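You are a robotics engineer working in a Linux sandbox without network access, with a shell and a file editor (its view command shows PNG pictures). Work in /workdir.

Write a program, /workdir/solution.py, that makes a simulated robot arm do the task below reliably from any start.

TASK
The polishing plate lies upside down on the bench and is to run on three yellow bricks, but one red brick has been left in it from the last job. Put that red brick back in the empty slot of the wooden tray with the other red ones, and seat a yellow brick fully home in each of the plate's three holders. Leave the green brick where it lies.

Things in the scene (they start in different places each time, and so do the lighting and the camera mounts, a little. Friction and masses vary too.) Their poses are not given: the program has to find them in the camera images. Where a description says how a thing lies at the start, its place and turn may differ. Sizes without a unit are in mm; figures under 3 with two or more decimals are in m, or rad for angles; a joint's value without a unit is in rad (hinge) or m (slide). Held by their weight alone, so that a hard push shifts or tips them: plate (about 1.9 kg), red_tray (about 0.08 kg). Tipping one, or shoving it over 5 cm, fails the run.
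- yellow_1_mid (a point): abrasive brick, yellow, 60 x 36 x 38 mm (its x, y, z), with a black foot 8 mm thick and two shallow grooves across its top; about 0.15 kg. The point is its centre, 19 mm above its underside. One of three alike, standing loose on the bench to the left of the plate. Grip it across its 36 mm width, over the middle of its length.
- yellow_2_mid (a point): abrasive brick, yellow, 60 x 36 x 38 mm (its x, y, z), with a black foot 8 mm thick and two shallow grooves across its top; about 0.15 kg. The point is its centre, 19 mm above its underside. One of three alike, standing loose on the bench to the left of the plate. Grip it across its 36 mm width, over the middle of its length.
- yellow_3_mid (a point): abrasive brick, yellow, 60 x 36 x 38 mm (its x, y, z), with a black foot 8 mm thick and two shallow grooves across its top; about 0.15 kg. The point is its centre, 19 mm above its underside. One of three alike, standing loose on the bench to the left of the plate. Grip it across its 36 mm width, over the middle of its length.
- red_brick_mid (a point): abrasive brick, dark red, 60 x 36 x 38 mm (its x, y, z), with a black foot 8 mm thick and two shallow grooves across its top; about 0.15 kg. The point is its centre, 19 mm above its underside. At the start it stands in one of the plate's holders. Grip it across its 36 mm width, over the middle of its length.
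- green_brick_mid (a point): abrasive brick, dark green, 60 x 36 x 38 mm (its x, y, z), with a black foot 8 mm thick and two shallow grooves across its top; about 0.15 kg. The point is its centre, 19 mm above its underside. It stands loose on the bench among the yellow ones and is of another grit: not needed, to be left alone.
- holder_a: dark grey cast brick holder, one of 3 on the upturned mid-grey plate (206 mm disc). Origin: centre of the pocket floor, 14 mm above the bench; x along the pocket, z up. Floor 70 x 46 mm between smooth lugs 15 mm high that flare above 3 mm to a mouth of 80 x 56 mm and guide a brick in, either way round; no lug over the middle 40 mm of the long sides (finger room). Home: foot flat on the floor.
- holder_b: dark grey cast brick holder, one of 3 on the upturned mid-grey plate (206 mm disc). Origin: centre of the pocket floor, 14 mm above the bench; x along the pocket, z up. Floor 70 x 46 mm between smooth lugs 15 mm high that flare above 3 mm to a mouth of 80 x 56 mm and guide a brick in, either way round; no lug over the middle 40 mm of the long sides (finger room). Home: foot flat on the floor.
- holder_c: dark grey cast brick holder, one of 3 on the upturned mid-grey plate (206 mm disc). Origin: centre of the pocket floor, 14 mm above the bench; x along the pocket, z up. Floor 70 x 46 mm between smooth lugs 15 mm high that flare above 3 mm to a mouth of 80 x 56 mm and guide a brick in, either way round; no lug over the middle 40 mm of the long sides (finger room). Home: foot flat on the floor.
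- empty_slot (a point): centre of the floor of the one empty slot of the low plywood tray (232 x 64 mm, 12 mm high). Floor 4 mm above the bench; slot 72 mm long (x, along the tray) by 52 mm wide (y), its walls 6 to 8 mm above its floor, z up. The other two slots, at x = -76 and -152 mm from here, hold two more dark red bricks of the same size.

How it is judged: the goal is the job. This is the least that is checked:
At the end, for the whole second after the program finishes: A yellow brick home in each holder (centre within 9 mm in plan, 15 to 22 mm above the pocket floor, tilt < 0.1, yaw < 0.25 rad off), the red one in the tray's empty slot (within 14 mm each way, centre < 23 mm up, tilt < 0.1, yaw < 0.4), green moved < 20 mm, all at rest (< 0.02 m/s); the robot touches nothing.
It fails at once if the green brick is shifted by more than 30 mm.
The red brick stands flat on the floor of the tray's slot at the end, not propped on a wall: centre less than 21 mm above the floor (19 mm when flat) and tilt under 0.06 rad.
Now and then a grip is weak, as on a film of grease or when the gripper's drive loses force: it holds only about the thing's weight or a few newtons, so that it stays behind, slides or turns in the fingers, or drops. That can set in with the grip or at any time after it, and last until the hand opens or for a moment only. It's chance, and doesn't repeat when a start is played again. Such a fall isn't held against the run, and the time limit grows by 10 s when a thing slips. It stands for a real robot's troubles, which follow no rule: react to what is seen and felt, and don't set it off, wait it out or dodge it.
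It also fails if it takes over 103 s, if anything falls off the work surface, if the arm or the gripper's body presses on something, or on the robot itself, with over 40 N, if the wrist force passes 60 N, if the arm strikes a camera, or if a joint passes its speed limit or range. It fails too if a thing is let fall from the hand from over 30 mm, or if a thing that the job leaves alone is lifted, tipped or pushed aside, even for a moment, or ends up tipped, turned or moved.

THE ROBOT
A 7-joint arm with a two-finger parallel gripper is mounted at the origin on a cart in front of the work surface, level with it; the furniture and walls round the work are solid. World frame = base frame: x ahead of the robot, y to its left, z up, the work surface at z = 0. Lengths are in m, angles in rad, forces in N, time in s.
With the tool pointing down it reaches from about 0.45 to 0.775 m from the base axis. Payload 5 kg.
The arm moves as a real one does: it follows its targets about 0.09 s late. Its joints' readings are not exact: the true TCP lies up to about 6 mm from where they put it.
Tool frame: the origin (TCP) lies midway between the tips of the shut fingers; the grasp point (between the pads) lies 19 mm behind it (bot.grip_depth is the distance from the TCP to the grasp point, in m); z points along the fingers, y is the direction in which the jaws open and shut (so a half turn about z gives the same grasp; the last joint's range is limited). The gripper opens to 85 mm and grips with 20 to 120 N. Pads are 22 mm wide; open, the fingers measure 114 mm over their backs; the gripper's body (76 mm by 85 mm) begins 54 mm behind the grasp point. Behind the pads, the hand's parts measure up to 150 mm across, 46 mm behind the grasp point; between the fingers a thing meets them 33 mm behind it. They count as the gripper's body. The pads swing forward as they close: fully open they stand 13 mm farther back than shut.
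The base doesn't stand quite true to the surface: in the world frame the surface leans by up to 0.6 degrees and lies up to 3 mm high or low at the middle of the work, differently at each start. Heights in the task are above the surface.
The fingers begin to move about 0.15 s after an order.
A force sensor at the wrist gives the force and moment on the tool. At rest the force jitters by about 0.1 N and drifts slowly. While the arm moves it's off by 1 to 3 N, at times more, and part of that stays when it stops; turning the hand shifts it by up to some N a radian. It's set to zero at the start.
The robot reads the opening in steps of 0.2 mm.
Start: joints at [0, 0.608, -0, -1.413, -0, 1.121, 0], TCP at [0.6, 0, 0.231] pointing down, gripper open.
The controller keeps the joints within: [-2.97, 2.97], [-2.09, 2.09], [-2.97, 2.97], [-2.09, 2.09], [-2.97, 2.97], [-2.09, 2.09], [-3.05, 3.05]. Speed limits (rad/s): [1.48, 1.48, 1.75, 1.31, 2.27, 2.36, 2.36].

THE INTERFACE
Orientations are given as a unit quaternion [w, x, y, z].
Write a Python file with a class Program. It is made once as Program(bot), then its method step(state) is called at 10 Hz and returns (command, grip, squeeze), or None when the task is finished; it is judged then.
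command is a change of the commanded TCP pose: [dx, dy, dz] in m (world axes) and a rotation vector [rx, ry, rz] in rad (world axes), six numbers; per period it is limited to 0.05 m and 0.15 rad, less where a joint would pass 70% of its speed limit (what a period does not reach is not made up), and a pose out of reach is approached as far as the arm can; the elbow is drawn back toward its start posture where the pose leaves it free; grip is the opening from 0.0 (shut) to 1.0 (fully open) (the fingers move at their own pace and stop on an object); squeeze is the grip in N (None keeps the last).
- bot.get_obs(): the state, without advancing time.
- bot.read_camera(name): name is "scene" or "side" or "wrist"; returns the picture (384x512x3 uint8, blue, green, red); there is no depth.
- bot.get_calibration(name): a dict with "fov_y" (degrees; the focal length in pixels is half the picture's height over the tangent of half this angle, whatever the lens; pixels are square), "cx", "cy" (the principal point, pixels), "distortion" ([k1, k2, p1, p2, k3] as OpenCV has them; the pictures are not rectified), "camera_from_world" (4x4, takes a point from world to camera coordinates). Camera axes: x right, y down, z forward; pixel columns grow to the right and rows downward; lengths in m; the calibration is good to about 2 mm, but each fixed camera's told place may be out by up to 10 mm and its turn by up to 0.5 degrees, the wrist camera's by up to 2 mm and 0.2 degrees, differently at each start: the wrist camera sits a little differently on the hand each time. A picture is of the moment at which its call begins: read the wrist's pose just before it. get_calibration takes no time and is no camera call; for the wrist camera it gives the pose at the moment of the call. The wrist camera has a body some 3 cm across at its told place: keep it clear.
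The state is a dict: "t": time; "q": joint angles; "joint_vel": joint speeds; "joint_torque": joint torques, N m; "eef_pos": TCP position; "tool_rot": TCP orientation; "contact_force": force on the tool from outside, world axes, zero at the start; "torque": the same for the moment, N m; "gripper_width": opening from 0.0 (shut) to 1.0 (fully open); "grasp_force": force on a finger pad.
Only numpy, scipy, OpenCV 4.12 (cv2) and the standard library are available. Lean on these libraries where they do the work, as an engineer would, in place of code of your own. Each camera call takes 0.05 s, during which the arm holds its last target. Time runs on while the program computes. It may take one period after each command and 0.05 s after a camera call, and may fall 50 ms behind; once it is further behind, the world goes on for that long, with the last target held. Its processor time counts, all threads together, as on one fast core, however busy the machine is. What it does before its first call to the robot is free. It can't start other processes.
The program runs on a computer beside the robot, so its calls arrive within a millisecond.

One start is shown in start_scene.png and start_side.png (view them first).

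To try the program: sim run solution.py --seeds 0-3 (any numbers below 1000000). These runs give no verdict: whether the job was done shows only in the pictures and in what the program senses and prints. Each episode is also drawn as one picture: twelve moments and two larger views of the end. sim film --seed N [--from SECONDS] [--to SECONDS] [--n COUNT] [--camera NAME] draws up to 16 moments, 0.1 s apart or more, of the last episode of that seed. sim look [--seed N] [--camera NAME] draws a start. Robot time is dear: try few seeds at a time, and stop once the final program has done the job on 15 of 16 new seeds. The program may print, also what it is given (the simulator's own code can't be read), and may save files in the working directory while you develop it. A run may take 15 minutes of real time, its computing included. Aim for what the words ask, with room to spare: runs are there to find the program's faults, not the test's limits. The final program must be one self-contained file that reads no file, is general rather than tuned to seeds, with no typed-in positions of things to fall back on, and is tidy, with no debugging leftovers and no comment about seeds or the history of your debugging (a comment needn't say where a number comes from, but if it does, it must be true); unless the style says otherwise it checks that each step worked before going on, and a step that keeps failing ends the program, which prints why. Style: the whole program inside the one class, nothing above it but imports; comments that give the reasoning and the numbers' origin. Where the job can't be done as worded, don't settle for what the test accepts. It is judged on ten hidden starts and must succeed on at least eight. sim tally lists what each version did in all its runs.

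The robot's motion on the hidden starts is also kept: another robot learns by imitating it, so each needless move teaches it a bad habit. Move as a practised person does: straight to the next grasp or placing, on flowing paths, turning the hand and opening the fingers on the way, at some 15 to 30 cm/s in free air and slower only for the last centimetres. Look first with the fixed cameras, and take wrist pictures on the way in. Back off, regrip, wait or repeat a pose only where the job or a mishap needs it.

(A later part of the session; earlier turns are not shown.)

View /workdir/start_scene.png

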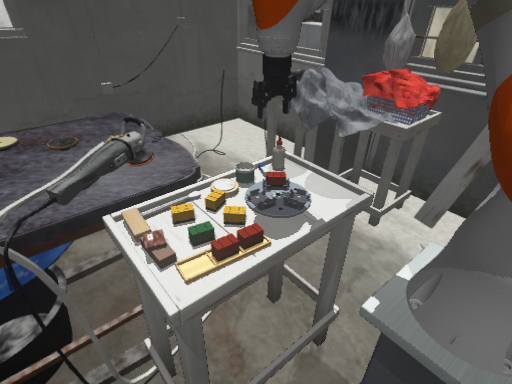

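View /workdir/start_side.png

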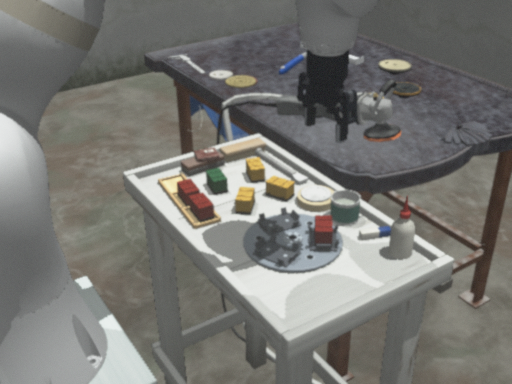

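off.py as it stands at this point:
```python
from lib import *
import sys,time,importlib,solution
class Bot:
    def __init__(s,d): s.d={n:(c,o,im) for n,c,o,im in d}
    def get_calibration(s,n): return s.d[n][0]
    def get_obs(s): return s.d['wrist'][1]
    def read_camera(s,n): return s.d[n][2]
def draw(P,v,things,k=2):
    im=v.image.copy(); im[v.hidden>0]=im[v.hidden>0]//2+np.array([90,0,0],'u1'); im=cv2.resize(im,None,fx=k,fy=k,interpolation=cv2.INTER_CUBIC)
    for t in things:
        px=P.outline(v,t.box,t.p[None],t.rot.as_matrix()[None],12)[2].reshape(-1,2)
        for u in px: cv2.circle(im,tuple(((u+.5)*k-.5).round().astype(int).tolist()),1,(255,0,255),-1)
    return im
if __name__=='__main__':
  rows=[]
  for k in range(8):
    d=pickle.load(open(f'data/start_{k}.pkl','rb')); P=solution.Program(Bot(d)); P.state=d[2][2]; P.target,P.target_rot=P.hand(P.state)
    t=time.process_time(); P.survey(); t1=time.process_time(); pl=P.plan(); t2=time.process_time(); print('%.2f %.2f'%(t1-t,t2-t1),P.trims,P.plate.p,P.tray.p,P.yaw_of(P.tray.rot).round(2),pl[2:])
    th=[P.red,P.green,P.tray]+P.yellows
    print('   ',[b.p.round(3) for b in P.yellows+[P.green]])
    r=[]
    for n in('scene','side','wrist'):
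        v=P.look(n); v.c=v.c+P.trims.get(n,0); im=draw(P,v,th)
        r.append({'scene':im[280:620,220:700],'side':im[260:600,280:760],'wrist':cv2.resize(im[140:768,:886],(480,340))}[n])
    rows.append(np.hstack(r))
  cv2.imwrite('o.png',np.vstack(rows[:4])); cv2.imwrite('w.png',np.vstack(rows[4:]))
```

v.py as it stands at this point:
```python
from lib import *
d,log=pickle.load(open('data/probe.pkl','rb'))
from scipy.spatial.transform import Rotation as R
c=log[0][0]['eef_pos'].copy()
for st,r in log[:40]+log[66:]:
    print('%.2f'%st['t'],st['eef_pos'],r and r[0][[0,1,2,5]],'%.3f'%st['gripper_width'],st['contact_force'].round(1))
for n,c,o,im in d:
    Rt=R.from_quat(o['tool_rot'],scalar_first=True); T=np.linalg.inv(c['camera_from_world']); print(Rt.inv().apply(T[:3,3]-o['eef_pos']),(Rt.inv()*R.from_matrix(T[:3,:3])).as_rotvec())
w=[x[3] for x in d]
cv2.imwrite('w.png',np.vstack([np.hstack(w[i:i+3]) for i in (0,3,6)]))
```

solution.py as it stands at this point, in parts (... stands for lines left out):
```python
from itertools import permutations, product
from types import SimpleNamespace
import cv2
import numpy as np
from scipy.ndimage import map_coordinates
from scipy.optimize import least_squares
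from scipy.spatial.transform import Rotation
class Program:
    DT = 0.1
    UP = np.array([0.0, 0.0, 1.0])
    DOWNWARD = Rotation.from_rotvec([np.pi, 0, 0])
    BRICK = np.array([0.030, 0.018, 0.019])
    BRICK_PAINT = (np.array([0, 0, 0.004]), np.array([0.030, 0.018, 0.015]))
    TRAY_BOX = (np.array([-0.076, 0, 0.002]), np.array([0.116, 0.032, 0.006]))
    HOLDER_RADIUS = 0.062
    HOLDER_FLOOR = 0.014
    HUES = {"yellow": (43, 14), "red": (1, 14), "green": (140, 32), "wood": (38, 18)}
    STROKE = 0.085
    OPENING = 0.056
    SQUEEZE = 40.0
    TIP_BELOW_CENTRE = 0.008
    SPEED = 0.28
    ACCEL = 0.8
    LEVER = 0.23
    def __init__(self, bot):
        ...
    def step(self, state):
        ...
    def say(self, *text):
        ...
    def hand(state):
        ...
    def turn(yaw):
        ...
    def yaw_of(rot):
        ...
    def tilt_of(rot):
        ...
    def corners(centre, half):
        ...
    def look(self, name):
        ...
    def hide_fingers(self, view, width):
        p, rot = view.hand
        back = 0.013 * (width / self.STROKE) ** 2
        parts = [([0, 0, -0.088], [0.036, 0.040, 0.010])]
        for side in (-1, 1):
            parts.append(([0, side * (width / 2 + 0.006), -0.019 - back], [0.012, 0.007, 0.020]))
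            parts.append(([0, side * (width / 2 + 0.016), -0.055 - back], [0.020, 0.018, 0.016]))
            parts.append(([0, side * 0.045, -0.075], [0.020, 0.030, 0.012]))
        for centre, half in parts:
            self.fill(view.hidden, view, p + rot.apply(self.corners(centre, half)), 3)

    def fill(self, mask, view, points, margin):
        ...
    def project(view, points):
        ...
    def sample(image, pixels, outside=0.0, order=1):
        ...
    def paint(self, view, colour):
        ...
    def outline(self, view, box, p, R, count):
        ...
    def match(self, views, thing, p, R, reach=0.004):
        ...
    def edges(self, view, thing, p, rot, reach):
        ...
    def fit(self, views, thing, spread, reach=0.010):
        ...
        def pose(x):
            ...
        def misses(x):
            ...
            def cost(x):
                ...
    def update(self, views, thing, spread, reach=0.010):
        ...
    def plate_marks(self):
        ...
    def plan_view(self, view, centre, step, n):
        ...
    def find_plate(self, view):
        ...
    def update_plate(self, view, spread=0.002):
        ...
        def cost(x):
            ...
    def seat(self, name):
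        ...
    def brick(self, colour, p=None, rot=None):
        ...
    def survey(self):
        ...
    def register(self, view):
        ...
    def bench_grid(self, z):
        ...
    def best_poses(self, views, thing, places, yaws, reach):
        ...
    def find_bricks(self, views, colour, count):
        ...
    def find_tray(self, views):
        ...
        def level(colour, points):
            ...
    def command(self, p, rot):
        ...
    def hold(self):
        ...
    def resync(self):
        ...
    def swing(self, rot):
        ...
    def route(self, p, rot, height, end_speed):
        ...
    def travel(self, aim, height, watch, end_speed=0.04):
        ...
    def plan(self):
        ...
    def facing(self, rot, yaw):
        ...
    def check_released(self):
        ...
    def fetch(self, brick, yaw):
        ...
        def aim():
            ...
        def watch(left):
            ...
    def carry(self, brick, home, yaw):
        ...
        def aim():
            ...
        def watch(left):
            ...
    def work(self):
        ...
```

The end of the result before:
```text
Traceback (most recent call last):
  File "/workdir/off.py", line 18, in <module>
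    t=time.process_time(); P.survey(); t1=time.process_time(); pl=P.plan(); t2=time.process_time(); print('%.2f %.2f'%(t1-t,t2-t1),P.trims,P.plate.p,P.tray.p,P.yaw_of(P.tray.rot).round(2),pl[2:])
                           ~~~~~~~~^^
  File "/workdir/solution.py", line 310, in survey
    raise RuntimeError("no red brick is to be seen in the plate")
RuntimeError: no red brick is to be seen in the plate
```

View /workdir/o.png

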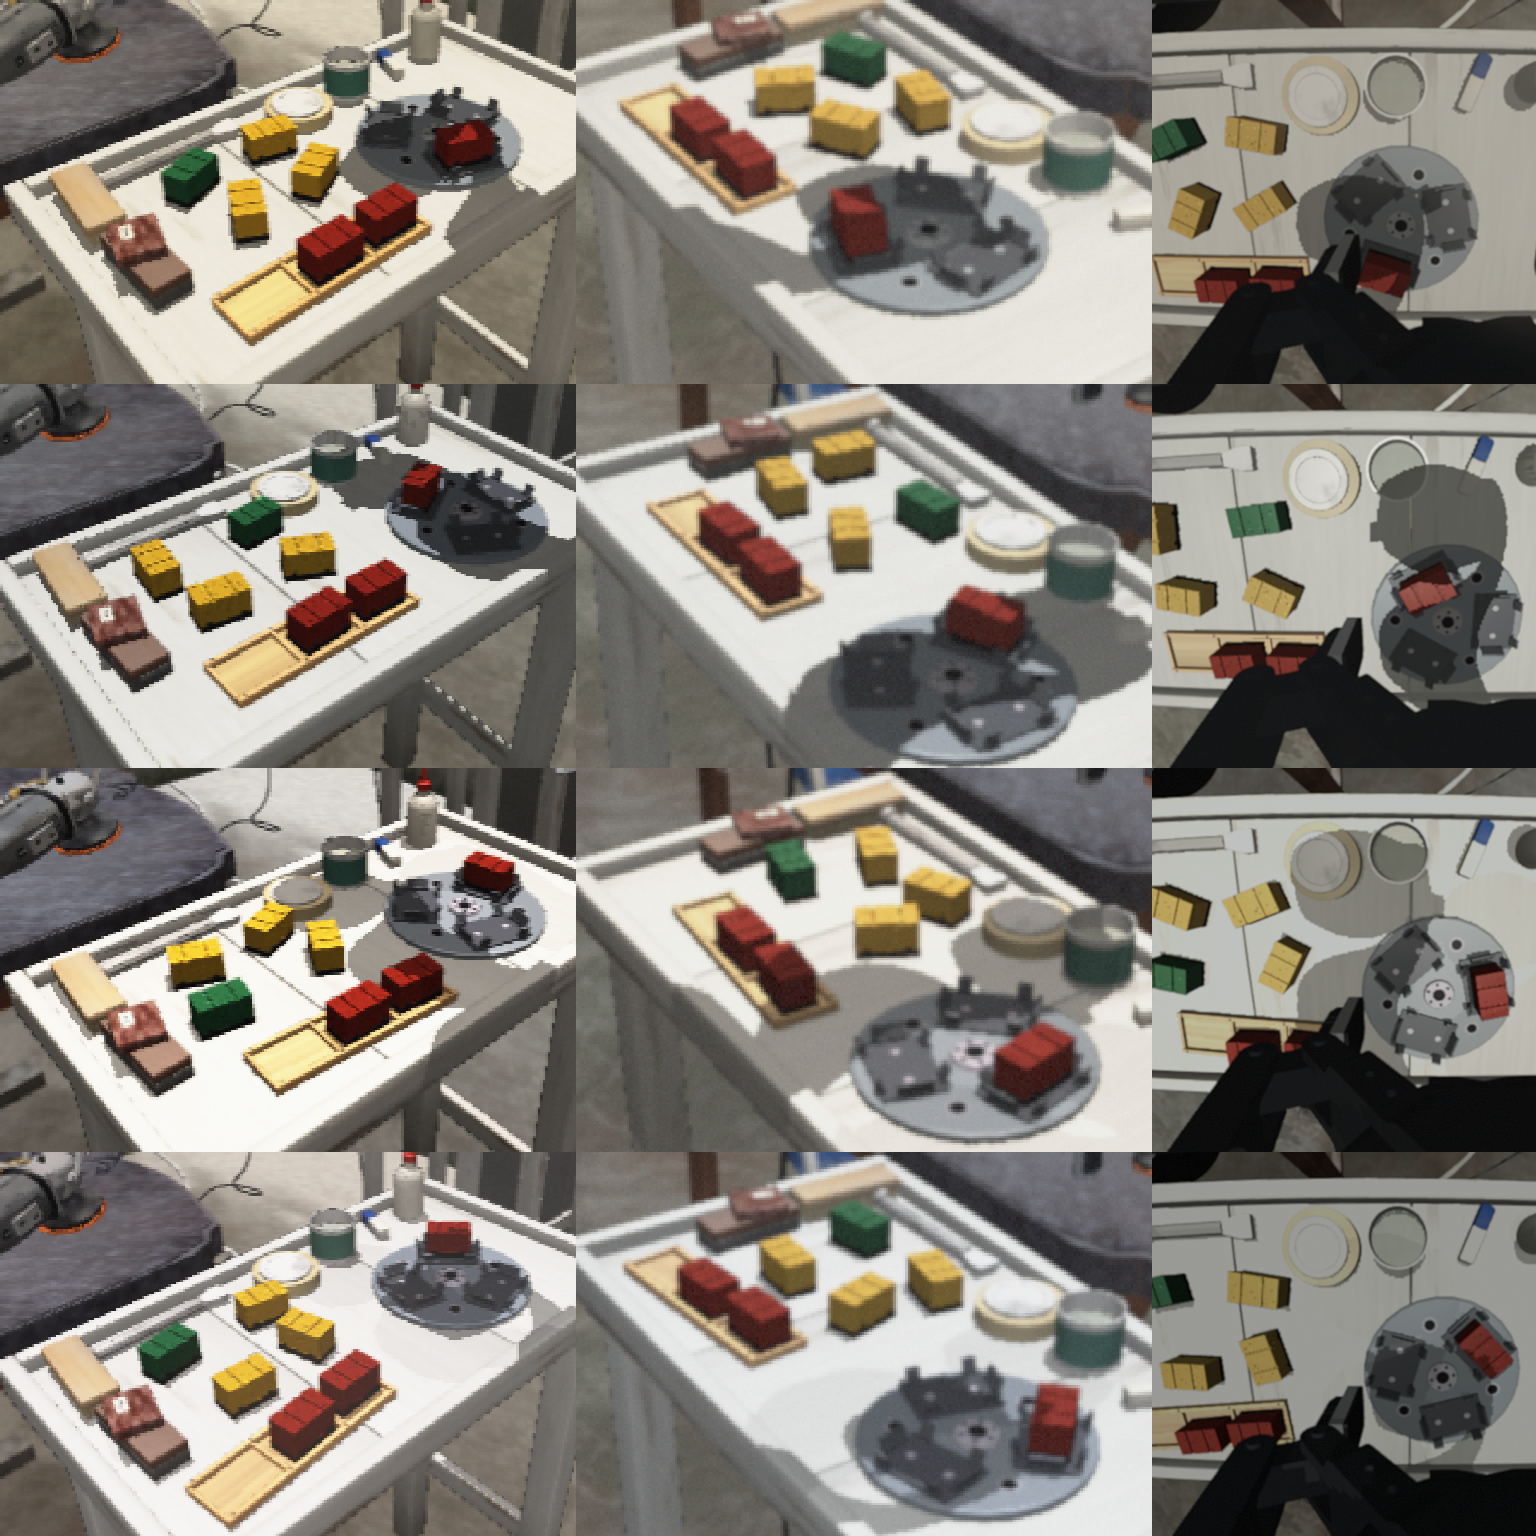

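```bash
cd /workdir; cat > v.py <<'E'
from off import *
r=[]
for k in range(4):
    d=pickle.load(open(f'data/start_{k}.pkl','rb')); P=solution.Program(Bot(d)); P.state=d[2][2]; P.target,P.target_rot=P.hand(P.state)
    try: P.survey()
    except Exception as e: print(repr(e))
    v=P.look('wrist'); print(P.fit([v],P.red,[0.004, 0.004, 0.001, 0, 0, 0.1]),P.red.p); r.append(draw(P,v,[P.red])[250:,200:900])
d,log=pickle.load(open('data/probe.pkl','rb'))
for k in (4,6):
    P.bot=Bot([d[k]]); r.append(draw(P,P.look('wrist'),[])[250:,200:900])
cv2.imwrite('o.png',np.vstack([np.hstack(r[i:i+2]) for i in (0,2,4)]))
E
python3 v.py
```

View /workdir/o.png

```text
RuntimeError('no red brick is to be seen in the plate')
(array([0.4619, 0.0515, 0.0366]), Rotation.from_matrix(array([[-0.3249,  0.9458,  0.    ],
                            [-0.9458, -0.3249,  0.    ],
                            [ 0.    ,  0.    ,  1.    ]])), 0.0, 0) [0.4619 0.0515 0.0366]
RuntimeError('no red brick is to be seen in the plate')
(array([ 0.4556, -0.0594,  0.0338]), Rotation.from_matrix(array([[ 0.5384,  0.8427,  0.    ],
                            [-0.8427,  0.5384,  0.    ],
                            [ 0.    ,  0.    ,  1.    ]])), 0.0, 0) [ 0.4556 -0.0594  0.0338]
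RuntimeError('the plate is not to be seen')
Traceback (most recent call last):
  File "/workdir/v.py", line 7, in <module>
    v=P.look('wrist'); print(P.fit([v],P.red,[0.004, 0.004, 0.001, 0, 0, 0.1]),P.red.p); r.append(draw(P,v,[P.red])[250:,200:900])
                                       ^^^^^
AttributeError: 'Program' object has no attribute 'red'
```

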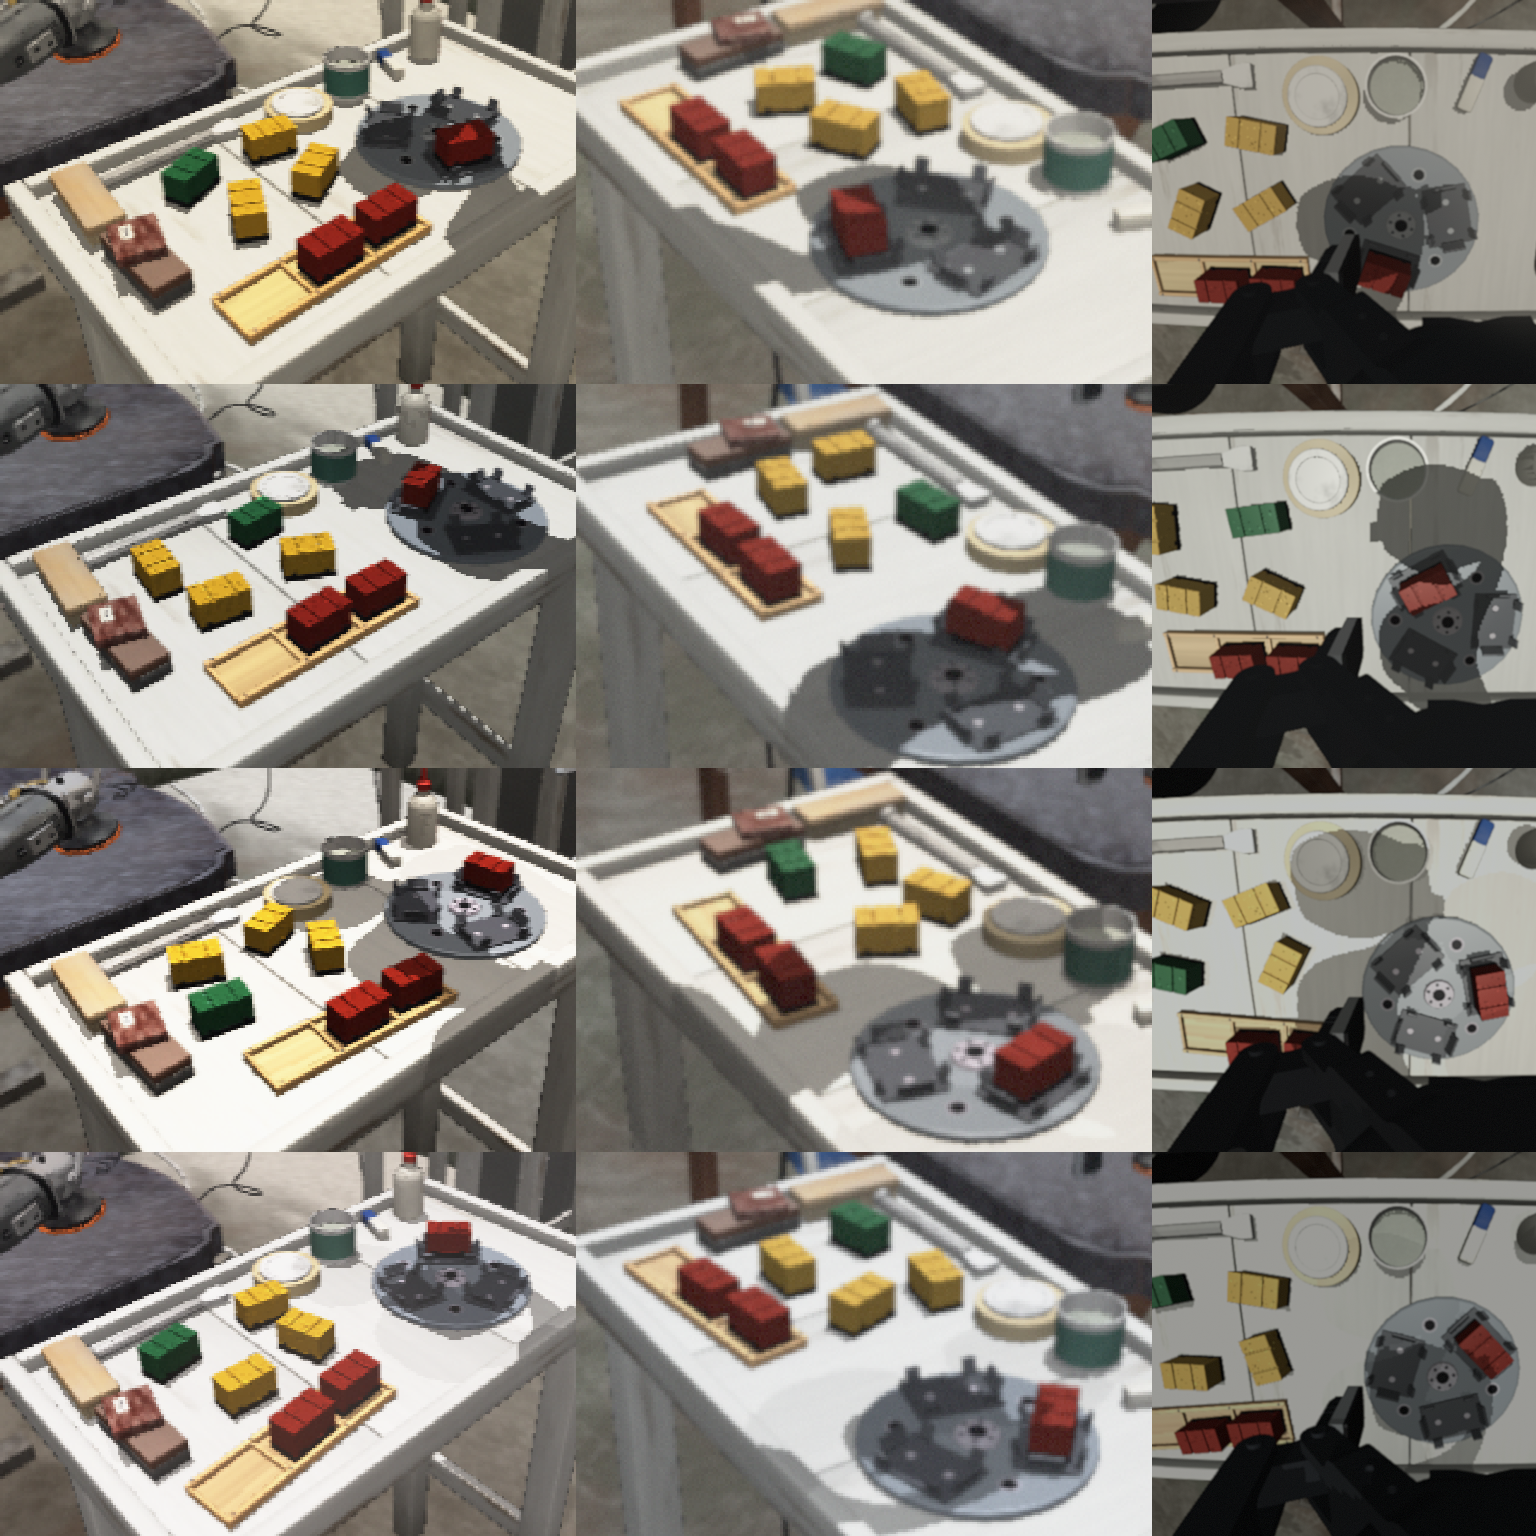

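```bash
cd /workdir; python3 - <<'E'
s=open('solution.py').read()
a=s.index("        parts = [([0, 0, -0.088]"); b=s.index("        for centre, half in parts")
s=s[:a]+'''        view.hidden[310:] = 1
        parts = []
        for side in (-1, 1):
            parts.append(([0, side * (width / 2 + 0.004), -0.019 - back], [0.011, 0.004, 0.019]))
            parts.append(([0, side * (width / 2 + 0.016), -0.052 - back], [0.013, 0.020, 0.010]))
            parts.append(([0, side * (width / 2 + 0.030), -0.060 - back], [0.013, 0.020, 0.008]))
'''+s[b:]
open('solution.py','w').write(s)
E
rm o.png; python3 v.py
```

View /workdir/o.png

```text
(array([0.4633, 0.0529, 0.0368]), Rotation.from_matrix(array([[-0.3444,  0.9388,  0.    ],
                            [-0.9388, -0.3444,  0.    ],
                            [ 0.    ,  0.    ,  1.    ]])), np.float64(0.8387096774193549), np.int64(26)) [0.4633 0.0527 0.0369]
(array([ 0.4566, -0.0596,  0.0335]), Rotation.from_matrix(array([[ 0.4977,  0.8673,  0.    ],
                            [-0.8673,  0.4977,  0.    ],
                            [ 0.    ,  0.    ,  1.    ]])), np.float64(0.7708333333333334), np.int64(37)) [ 0.4565 -0.0595  0.0337]
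(array([ 0.5542, -0.0009,  0.0331]), Rotation.from_matrix(array([[-0.48  , -0.8773,  0.    ],
                            [ 0.8773, -0.48  ,  0.    ],
                            [ 0.    ,  0.    ,  1.    ]])), np.float64(0.8541666666666666), np.int64(41)) [ 0.5543 -0.0009  0.0332]
(array([0.4589, 0.0172, 0.0376]), Rotation.from_matrix(array([[ 0.1427,  0.9898,  0.    ],
                            [-0.9898,  0.1427,  0.    ],
                            [ 0.    ,  0.    ,  1.    ]])), np.float64(0.7291666666666666), np.int64(35)) [0.459  0.0173 0.0379]
```

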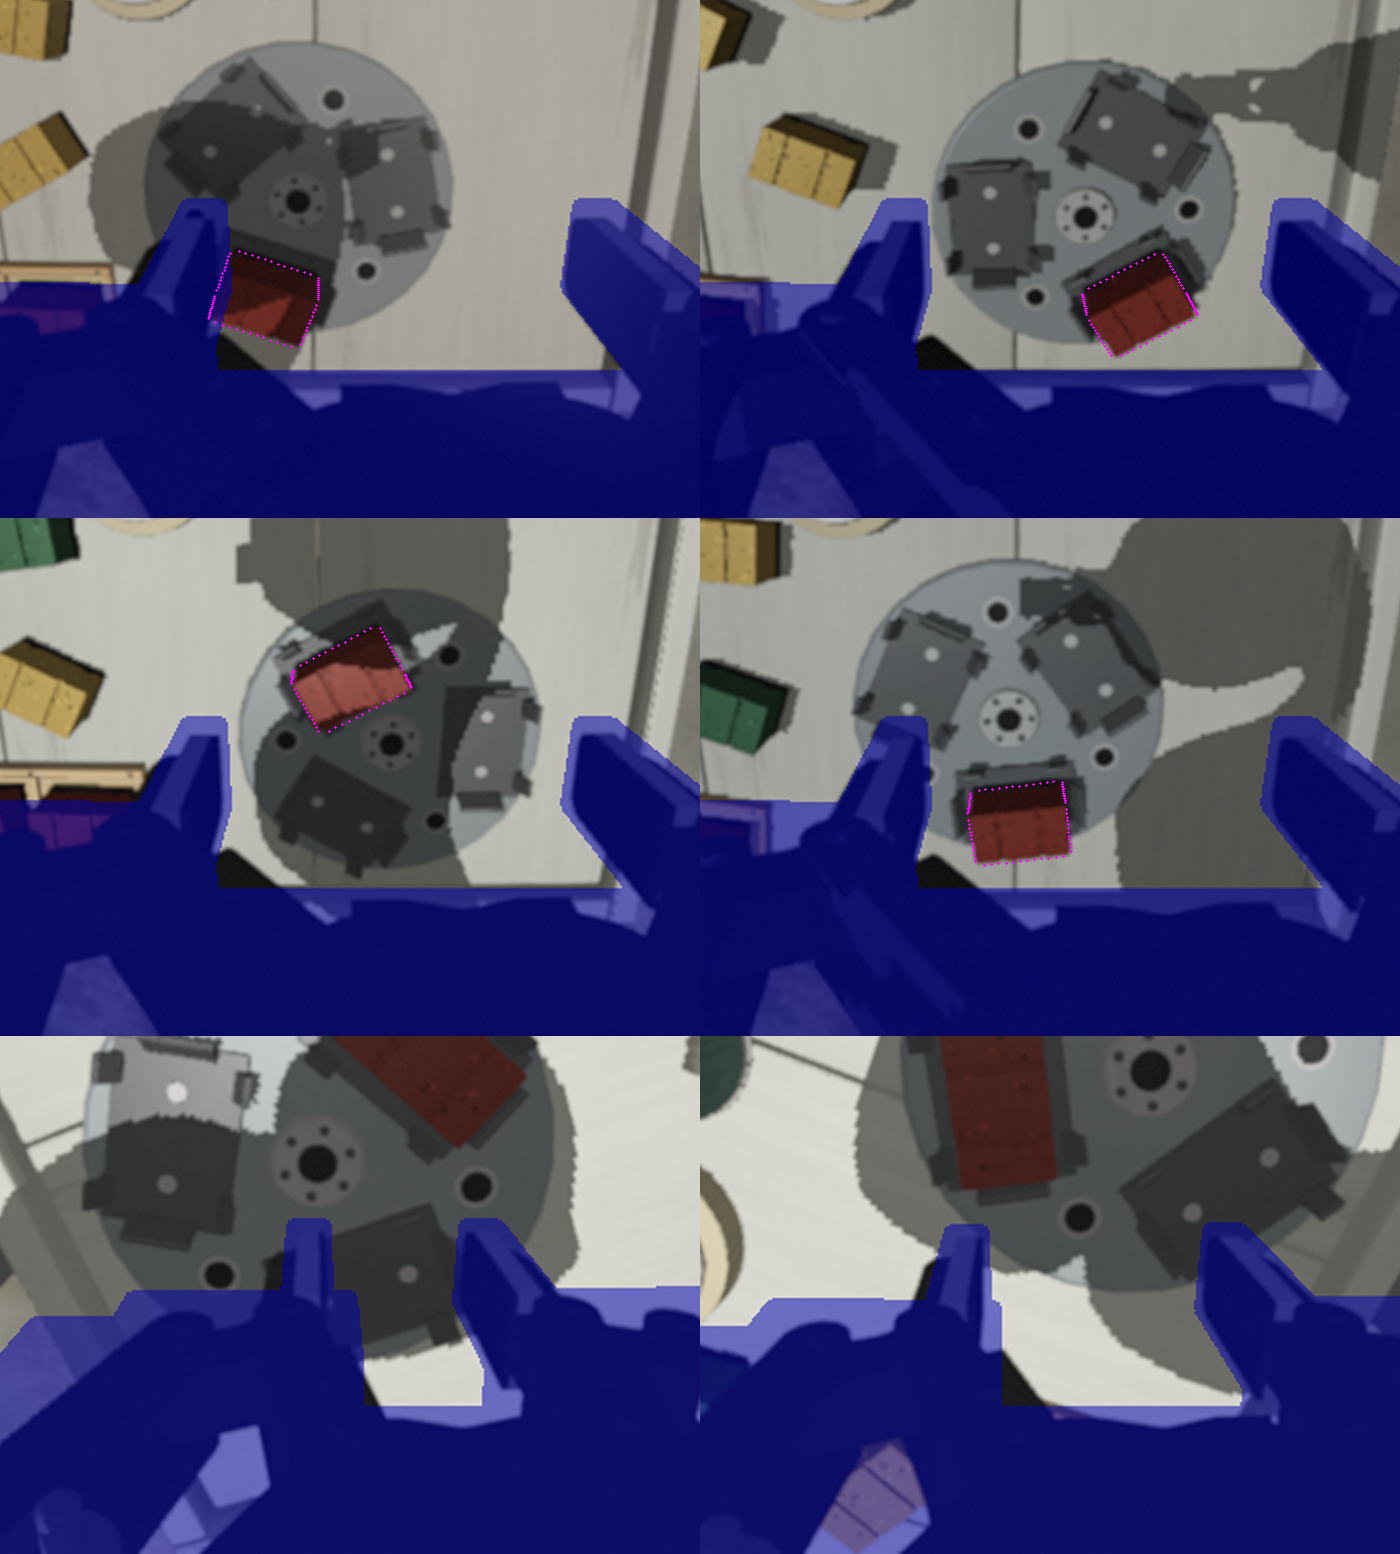

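```bash
cd /workdir; rm o.png; OMP_NUM_THREADS=1 python3 off.py
```

View /workdir/o.png

View /workdir/w.png

```text
0.47 0.01 {'scene': array([-2.,  2.]), 'side': array([4.5, 5.5])} [0.5206 0.0314 0.004 ] [0.4363 0.351  0.0109] 1.58 (np.float64(1.2261227746644519), np.float64(1.5790578257051637))
    [array([0.637, 0.203, 0.022]), array([0.549, 0.203, 0.023]), array([0.542, 0.299, 0.023]), array([0.628, 0.312, 0.024])]
0.50 0.01 {'scene': array([-2.,  5.]), 'side': array([ 1.5, -4. ])} [ 0.5079 -0.0259  0.001 ] [0.4398 0.394  0.007 ] 1.47 (np.float64(-1.0372318812629522), np.float64(1.4741930209322065))
    [array([0.549, 0.151, 0.02 ]), array([0.637, 0.22 , 0.02 ]), array([0.625, 0.325, 0.021]), array([0.541, 0.313, 0.021])]
0.44 0.01 {'scene': array([-2.5,  0.5]), 'side': array([3., 3.])} [ 0.5012 -0.0304  0.0002] [0.4474 0.3294 0.0044] 1.57 (np.float64(-1.0697497009031591), np.float64(-1.5757848086574473))
    [array([0.542, 0.194, 0.018]), array([0.539, 0.314, 0.018]), array([0.628, 0.339, 0.019]), array([0.637, 0.2  , 0.019])]
0.45 0.01 {'scene': array([1.5, 1.5]), 'side': array([-1. ,  3.5])} [0.5208 0.0245 0.0052] [0.4468 0.385  0.0128] 1.42 (np.float64(1.6998900995900326), np.float64(1.424675754016409))
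    [array([0.632, 0.196, 0.024]), array([0.534, 0.323, 0.026]), array([0.625, 0.311, 0.026]), array([0.531, 0.203, 0.024])]
0.47 0.01 {'scene': array([-2.5, -0.5]), 'side': array([-2., -1.])} [ 0.5167 -0.0184 -0.0003] [0.4517 0.3072 0.0066] 1.49 (np.float64(0.27754677097169145), np.float64(1.4928023593870245))
    [array([0.56 , 0.178, 0.019]), array([0.636, 0.204, 0.019]), array([0.634, 0.308, 0.019]), array([0.547, 0.331, 0.02 ])]
0.46 0.01 {'scene': array([-1. , -0.5]), 'side': array([0. , 2.5])} [ 0.53   -0.0114  0.0046] [0.442  0.3728 0.0089] 1.55 (np.float64(-1.0980528873114377), np.float64(-1.5866791580858663))
    [array([0.539, 0.263, 0.021]), array([0.631, 0.199, 0.021]), array([0.551, 0.147, 0.022]), array([0.636, 0.324, 0.022])]
0.49 0.01 {'scene': array([-4. , -0.5]), 'side': array([ 1., -4.])} [ 0.5215 -0.0221  0.0065] [0.4357 0.3763 0.0114] 1.66 (np.float64(0.7762660904213332), np.float64(1.659219290333939))
    [array([0.529, 0.302, 0.024]), array([0.551, 0.2  , 0.023]), array([0.635, 0.198, 0.023]), array([0.632, 0.33 , 0.024])]
0.47 0.01 {'scene': array([1. , 3.5]), 'side': array([-3.,  0.])} [ 0.5111 -0.0464  0.0032] [0.447  0.276  0.0088] 1.5 (np.float64(-0.10550309653992877), np.float64(1.5024156730712657))
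    [array([0.546, 0.144, 0.023]), array([0.601, 0.198, 0.023]), array([0.624, 0.305, 0.023]), array([0.542, 0.294, 0.022])]
```

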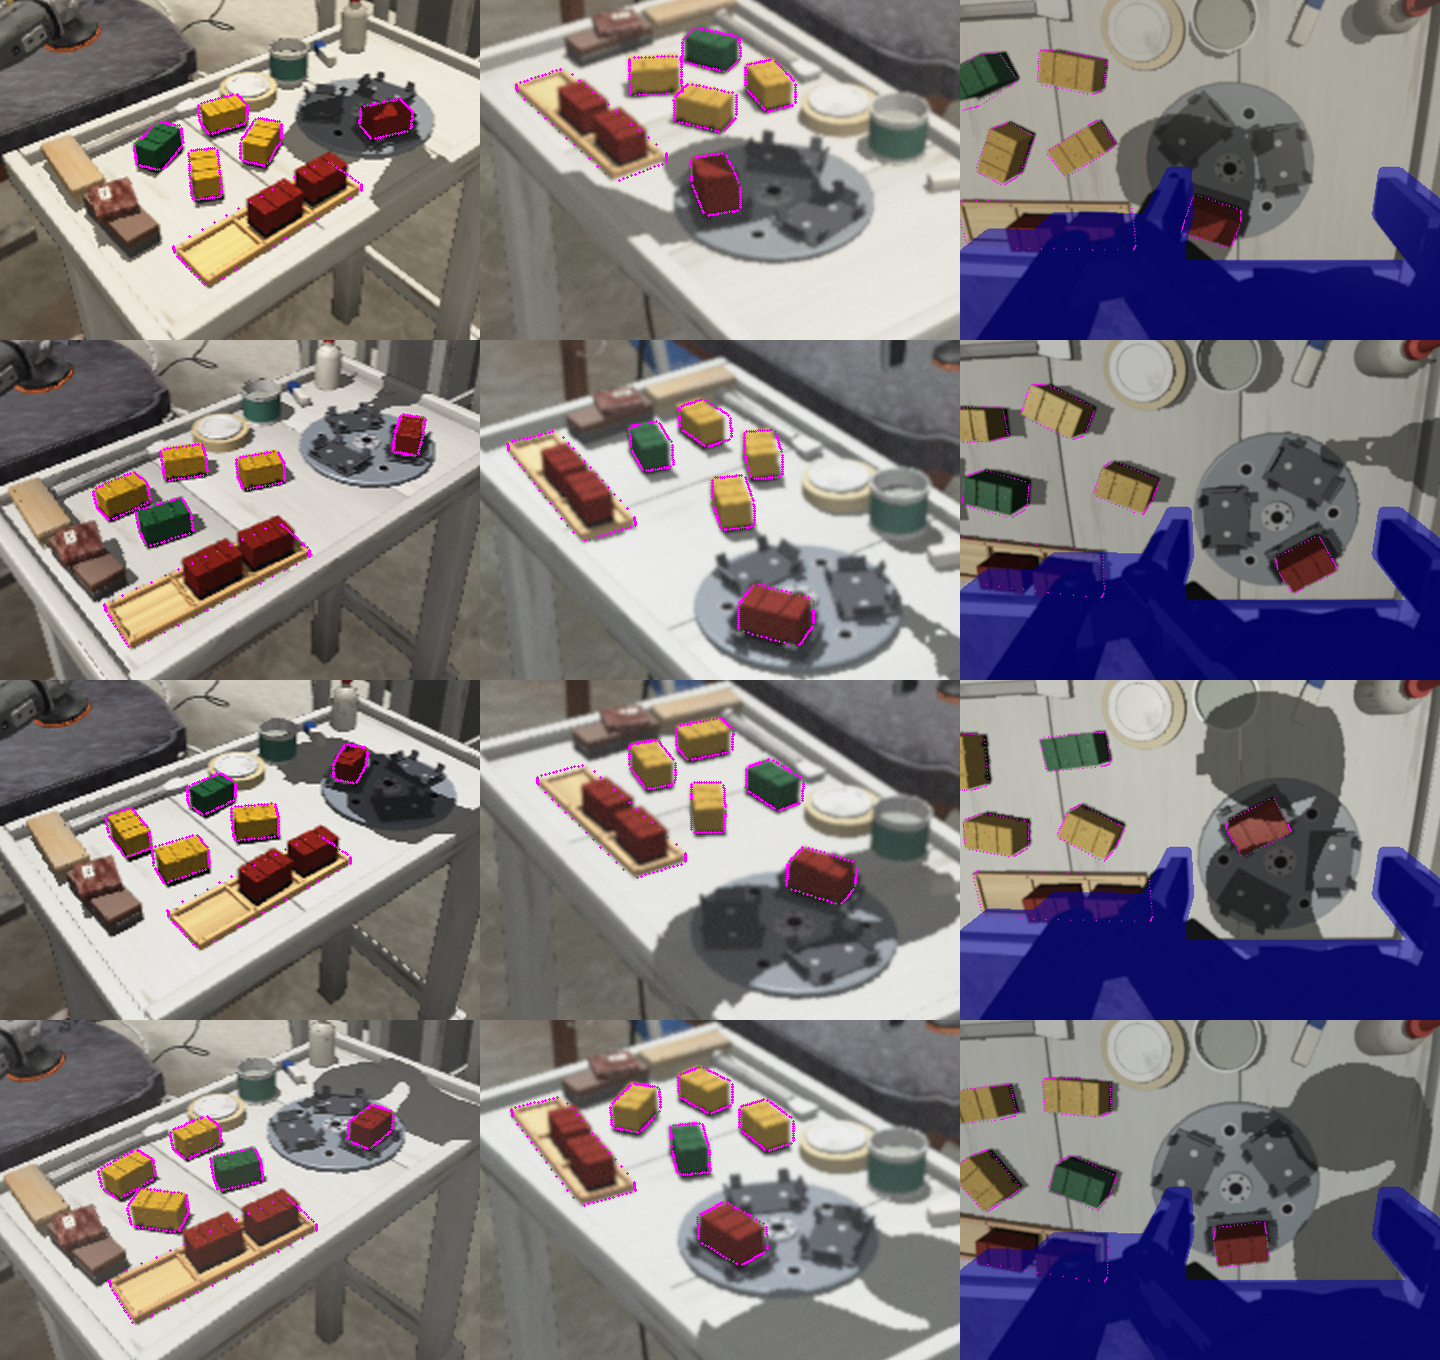

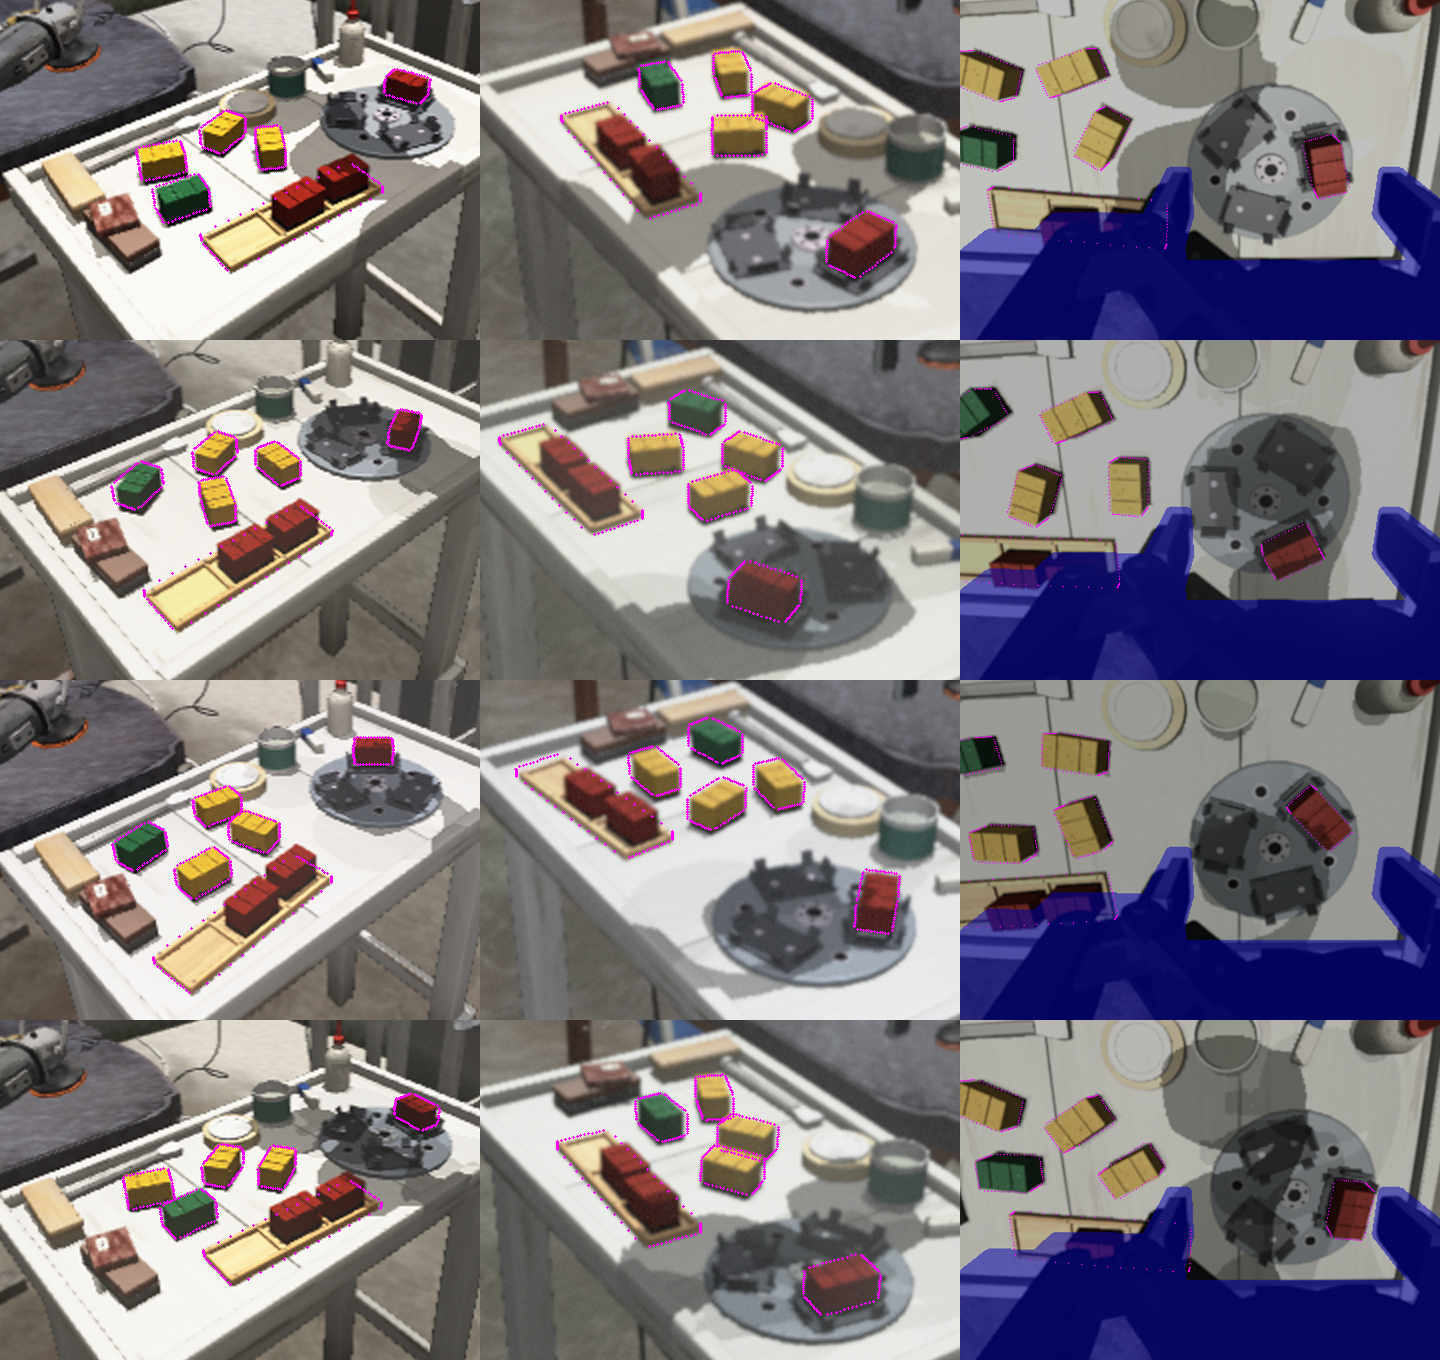

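```bash
cd /workdir; cat > wrap.txt <<'E'


import pickle as _pk, time as _tm, os as _os
_Base = Program
class _Bot:
    def __init__(s, bot, f): s.b=bot; s.f=f; s.grip_depth=bot.grip_depth
    def get_calibration(s,n): s.c=s.b.get_calibration(n); return s.c
    def get_obs(s): s.o=s.b.get_obs(); return s.o
    def read_camera(s,n):
        im=s.b.read_camera(n); _pk.dump(('img',n,s.c,s.o,im),s.f); return im
class Program(_Base):
    def __init__(s, bot):
        s._n='/workdir/data/run_%s.pkl'%_os.urandom(2).hex(); s._f=open(s._n,'wb'); print(s._n)
        super().__init__(_Bot(bot,s._f))
    def step(s, st):
        r=super().step(st)
        th=[(b.colour,b.p,b.rot) for b in getattr(s,'yellows',[])+[getattr(s,k) for k in('red','green','tray') if hasattr(s,k)]]
        _pk.dump(('step',st,r,s.target.copy(),th),s._f); s._f.flush(); return r
E
cat > go.sh <<'E'
cat solution.py wrap.txt > dev.py; sim run dev.py --seeds $1
E
sh go.sh 0-2
```

```text
seed 0: stopped at 11.52 s: the force at the wrist passed 60 N (11.52 s, 0.33 s of it while the program computed)
  peaks (forces smoothed over 0.04 s; joint_speed as a share of its limit): {'wrist_N': 61.99, 'joint_speed': 0.6}
  printed:
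    /workdir/data/run_6ec3.pkl
      1.8 s: fetch look True [ 0.0014 -0.0035 -0.0016] 8 [0.5227 0.0215 0.0049]
      2.2 s: fetch look True [ 0.0015 -0.0005 -0.0028] 7 [0.5237 0.0212 0.0045]
      3.3 s: hand in hand [-0.0003  0.0002  0.0005] [ 0.    -0.039 -0.   ] 0.89 17
      4.5 s: way in hand [-0.0005 -0.0003  0.0009] [ 0.    -0.015 -0.   ] 0.8 16
      4.5 s:    seat True [ 0.002  -0.0018 -0.0017]
      4.9 s: near in hand [-0.0006 -0.0001  0.0014] [-0.    -0.023 -0.   ] 0.84 16
      4.9 s:    seat True [ 0.0003  0.0003 -0.0006]
      6.0 s: down [ 0.     -0.     -0.0032] 54.409739742813834
      6.6 s: check True [-0.0009 -0.0012 -0.0062] 0.018
      7.5 s: fetch look True [ 0.0022 -0.0028 -0.0018] 0 [0.5237 0.0212 0.0045]
      7.7 s: fetch look True [ 0.0006 -0.0003 -0.0013] 0 [0.5237 0.0212 0.0045]
      8.8 s: hand in hand [-0.0001  0.0001  0.0008] [ 0.    -0.024 -0.   ] 0.84 16
      9.9 s: way in hand [-0.      0.0001  0.0007] [ 0.   -0.02 -0.  ] 0.84 16
      9.9 s:    seat 0 [0. 0. 0.]
     10.3 s: near in hand [-0.      0.0001  0.0007] [ 0.    -0.019 -0.   ] 0.84 16
     10.3 s:    seat 4 [0.0002 0.0005 0.0002]
seed 1: stopped at 5.64 s: the force at the wrist passed 60 N (5.64 s, 0.32 s of it while the program computed)
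  peaks (forces smoothed over 0.04 s; joint_speed as a share of its limit): {'wrist_N': 63.62, 'joint_speed': 0.42}
  printed:
    /workdir/data/run_0612.pkl
      1.6 s: fetch look True [-0.002  -0.0049 -0.0019] 7 [0.5199 0.028  0.0028]
      1.8 s: fetch look True [ 0.0008 -0.0013 -0.0027] 7 [0.5202 0.0276 0.0025]
      3.0 s: hand in hand [-0.0006 -0.0008  0.0024] [-0.    -0.025 -0.   ] 1.0 21
      4.0 s: way in hand [-0.0011 -0.0011  0.0027] [ 0.    -0.036  0.   ] 0.56 15
      4.0 s:    seat True [ 0.0005 -0.0035 -0.0019]
      4.4 s: near in hand [-0.0015 -0.0007  0.0036] [-0.   -0.03 -0.  ] 0.81 17
      4.4 s:    seat True [ 0.0004  0.0006 -0.0008]
      5.6 s: down [ 0.     -0.0001 -0.0046] 68.80268404689292
seed 2: stopped at 17.60 s: the force at the wrist passed 60 N (17.6 s, 0.37 s of it while the program computed)
  peaks (forces smoothed over 0.04 s; joint_speed as a share of its limit): {'wrist_N': 61.81, 'joint_speed': 0.54}
  printed:
    /workdir/data/run_27b1.pkl
      1.5 s: fetch look True [-0.0006  0.0016 -0.0023] 7 [ 0.5085 -0.0248  0.0006]
      1.8 s: fetch look True [ 0.0001  0.0005 -0.0026] 6 [ 5.091e-01 -2.430e-02  2.000e-04]
      2.9 s: hand in hand [-0.0001  0.0002  0.0008] [ 0.    -0.024  0.   ] 0.89 17
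      4.9 s: way in hand [-0.0004 -0.0001  0.0015] [-0.   -0.02  0.  ] 0.84 16
      4.9 s:    seat True [ 0.0021 -0.004  -0.0012]
      5.3 s: near in hand [-0.0003 -0.0001  0.0016] [ 0.    -0.023 -0.   ] 0.8 16
      5.3 s:    seat True [ 0.0014 -0.0008 -0.0005]
      6.4 s: down [ 0.     -0.0001 -0.0017] 43.60510510897881
      7.0 s: check True [-0.0007 -0.0018 -0.0042] 0.041
      7.8 s: fetch look True [ 0.0027 -0.0042 -0.0016] 0 [ 5.091e-01 -2.430e-02  2.000e-04]
      8.1 s: fetch look True [-0.0004  0.0001 -0.0014] 0 [ 5.091e-01 -2.430e-02  2.000e-04]
      9.1 s: hand in hand [-0.0001  0.0001  0.001 ] [ 0.    -0.029 -0.   ] 0.84 16
     10.3 s: way in hand [ 0.0001 -0.     -0.0001] [ 0.    -0.009  0.   ] 0.84 16
     10.3 s:    seat 0 [0. 0. 0.]
     10.7 s: near in hand [ 0.0002  0.0005 -0.0006] [ 0.    -0.031 -0.   ] 0.95 18
     10.7 s:    seat 5 [-0.0012 -0.0024 -0.0007]
     12.0 s: down [ 0.0001 -0.     -0.0053] 5.350156360701899
     12.6 s: check True [ 0.0003  0.0014 -0.0037] 0.017
     13.6 s: fetch look True [ 0.0015 -0.0027 -0.0012] 0 [ 0.5082 -0.0263  0.001 ]
     14.0 s: fetch look True [-0.0002 -0.0008 -0.0013] 0 [ 0.5082 -0.0263  0.001 ]
     15.0 s: hand in hand [-0.0003  0.      0.0011] [ 0.    -0.027  0.   ] 0.84 16
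     16.0 s: way in hand [-0.0003  0.0001  0.0008] [ 0.    -0.027  0.   ] 0.84 16
     16.0 s:    seat 0 [0. 0. 0.]
     16.3 s: near in hand [-0.0002  0.0002  0.0006] [ 0.    -0.032 -0.   ] 0.84 16
     16.3 s:    seat 3 [ 0.002  -0.0021 -0.0007]
     17.6 s: down [ 0.     -0.     -0.0046] 62.10351643959608
seed 0 drawn, picture: /workdir/pics/film_12_0.png
seed 1 drawn, picture: /workdir/pics/film_12_1.png
seed 2 drawn, picture: /workdir/pics/film_12_2.png
3 run
```

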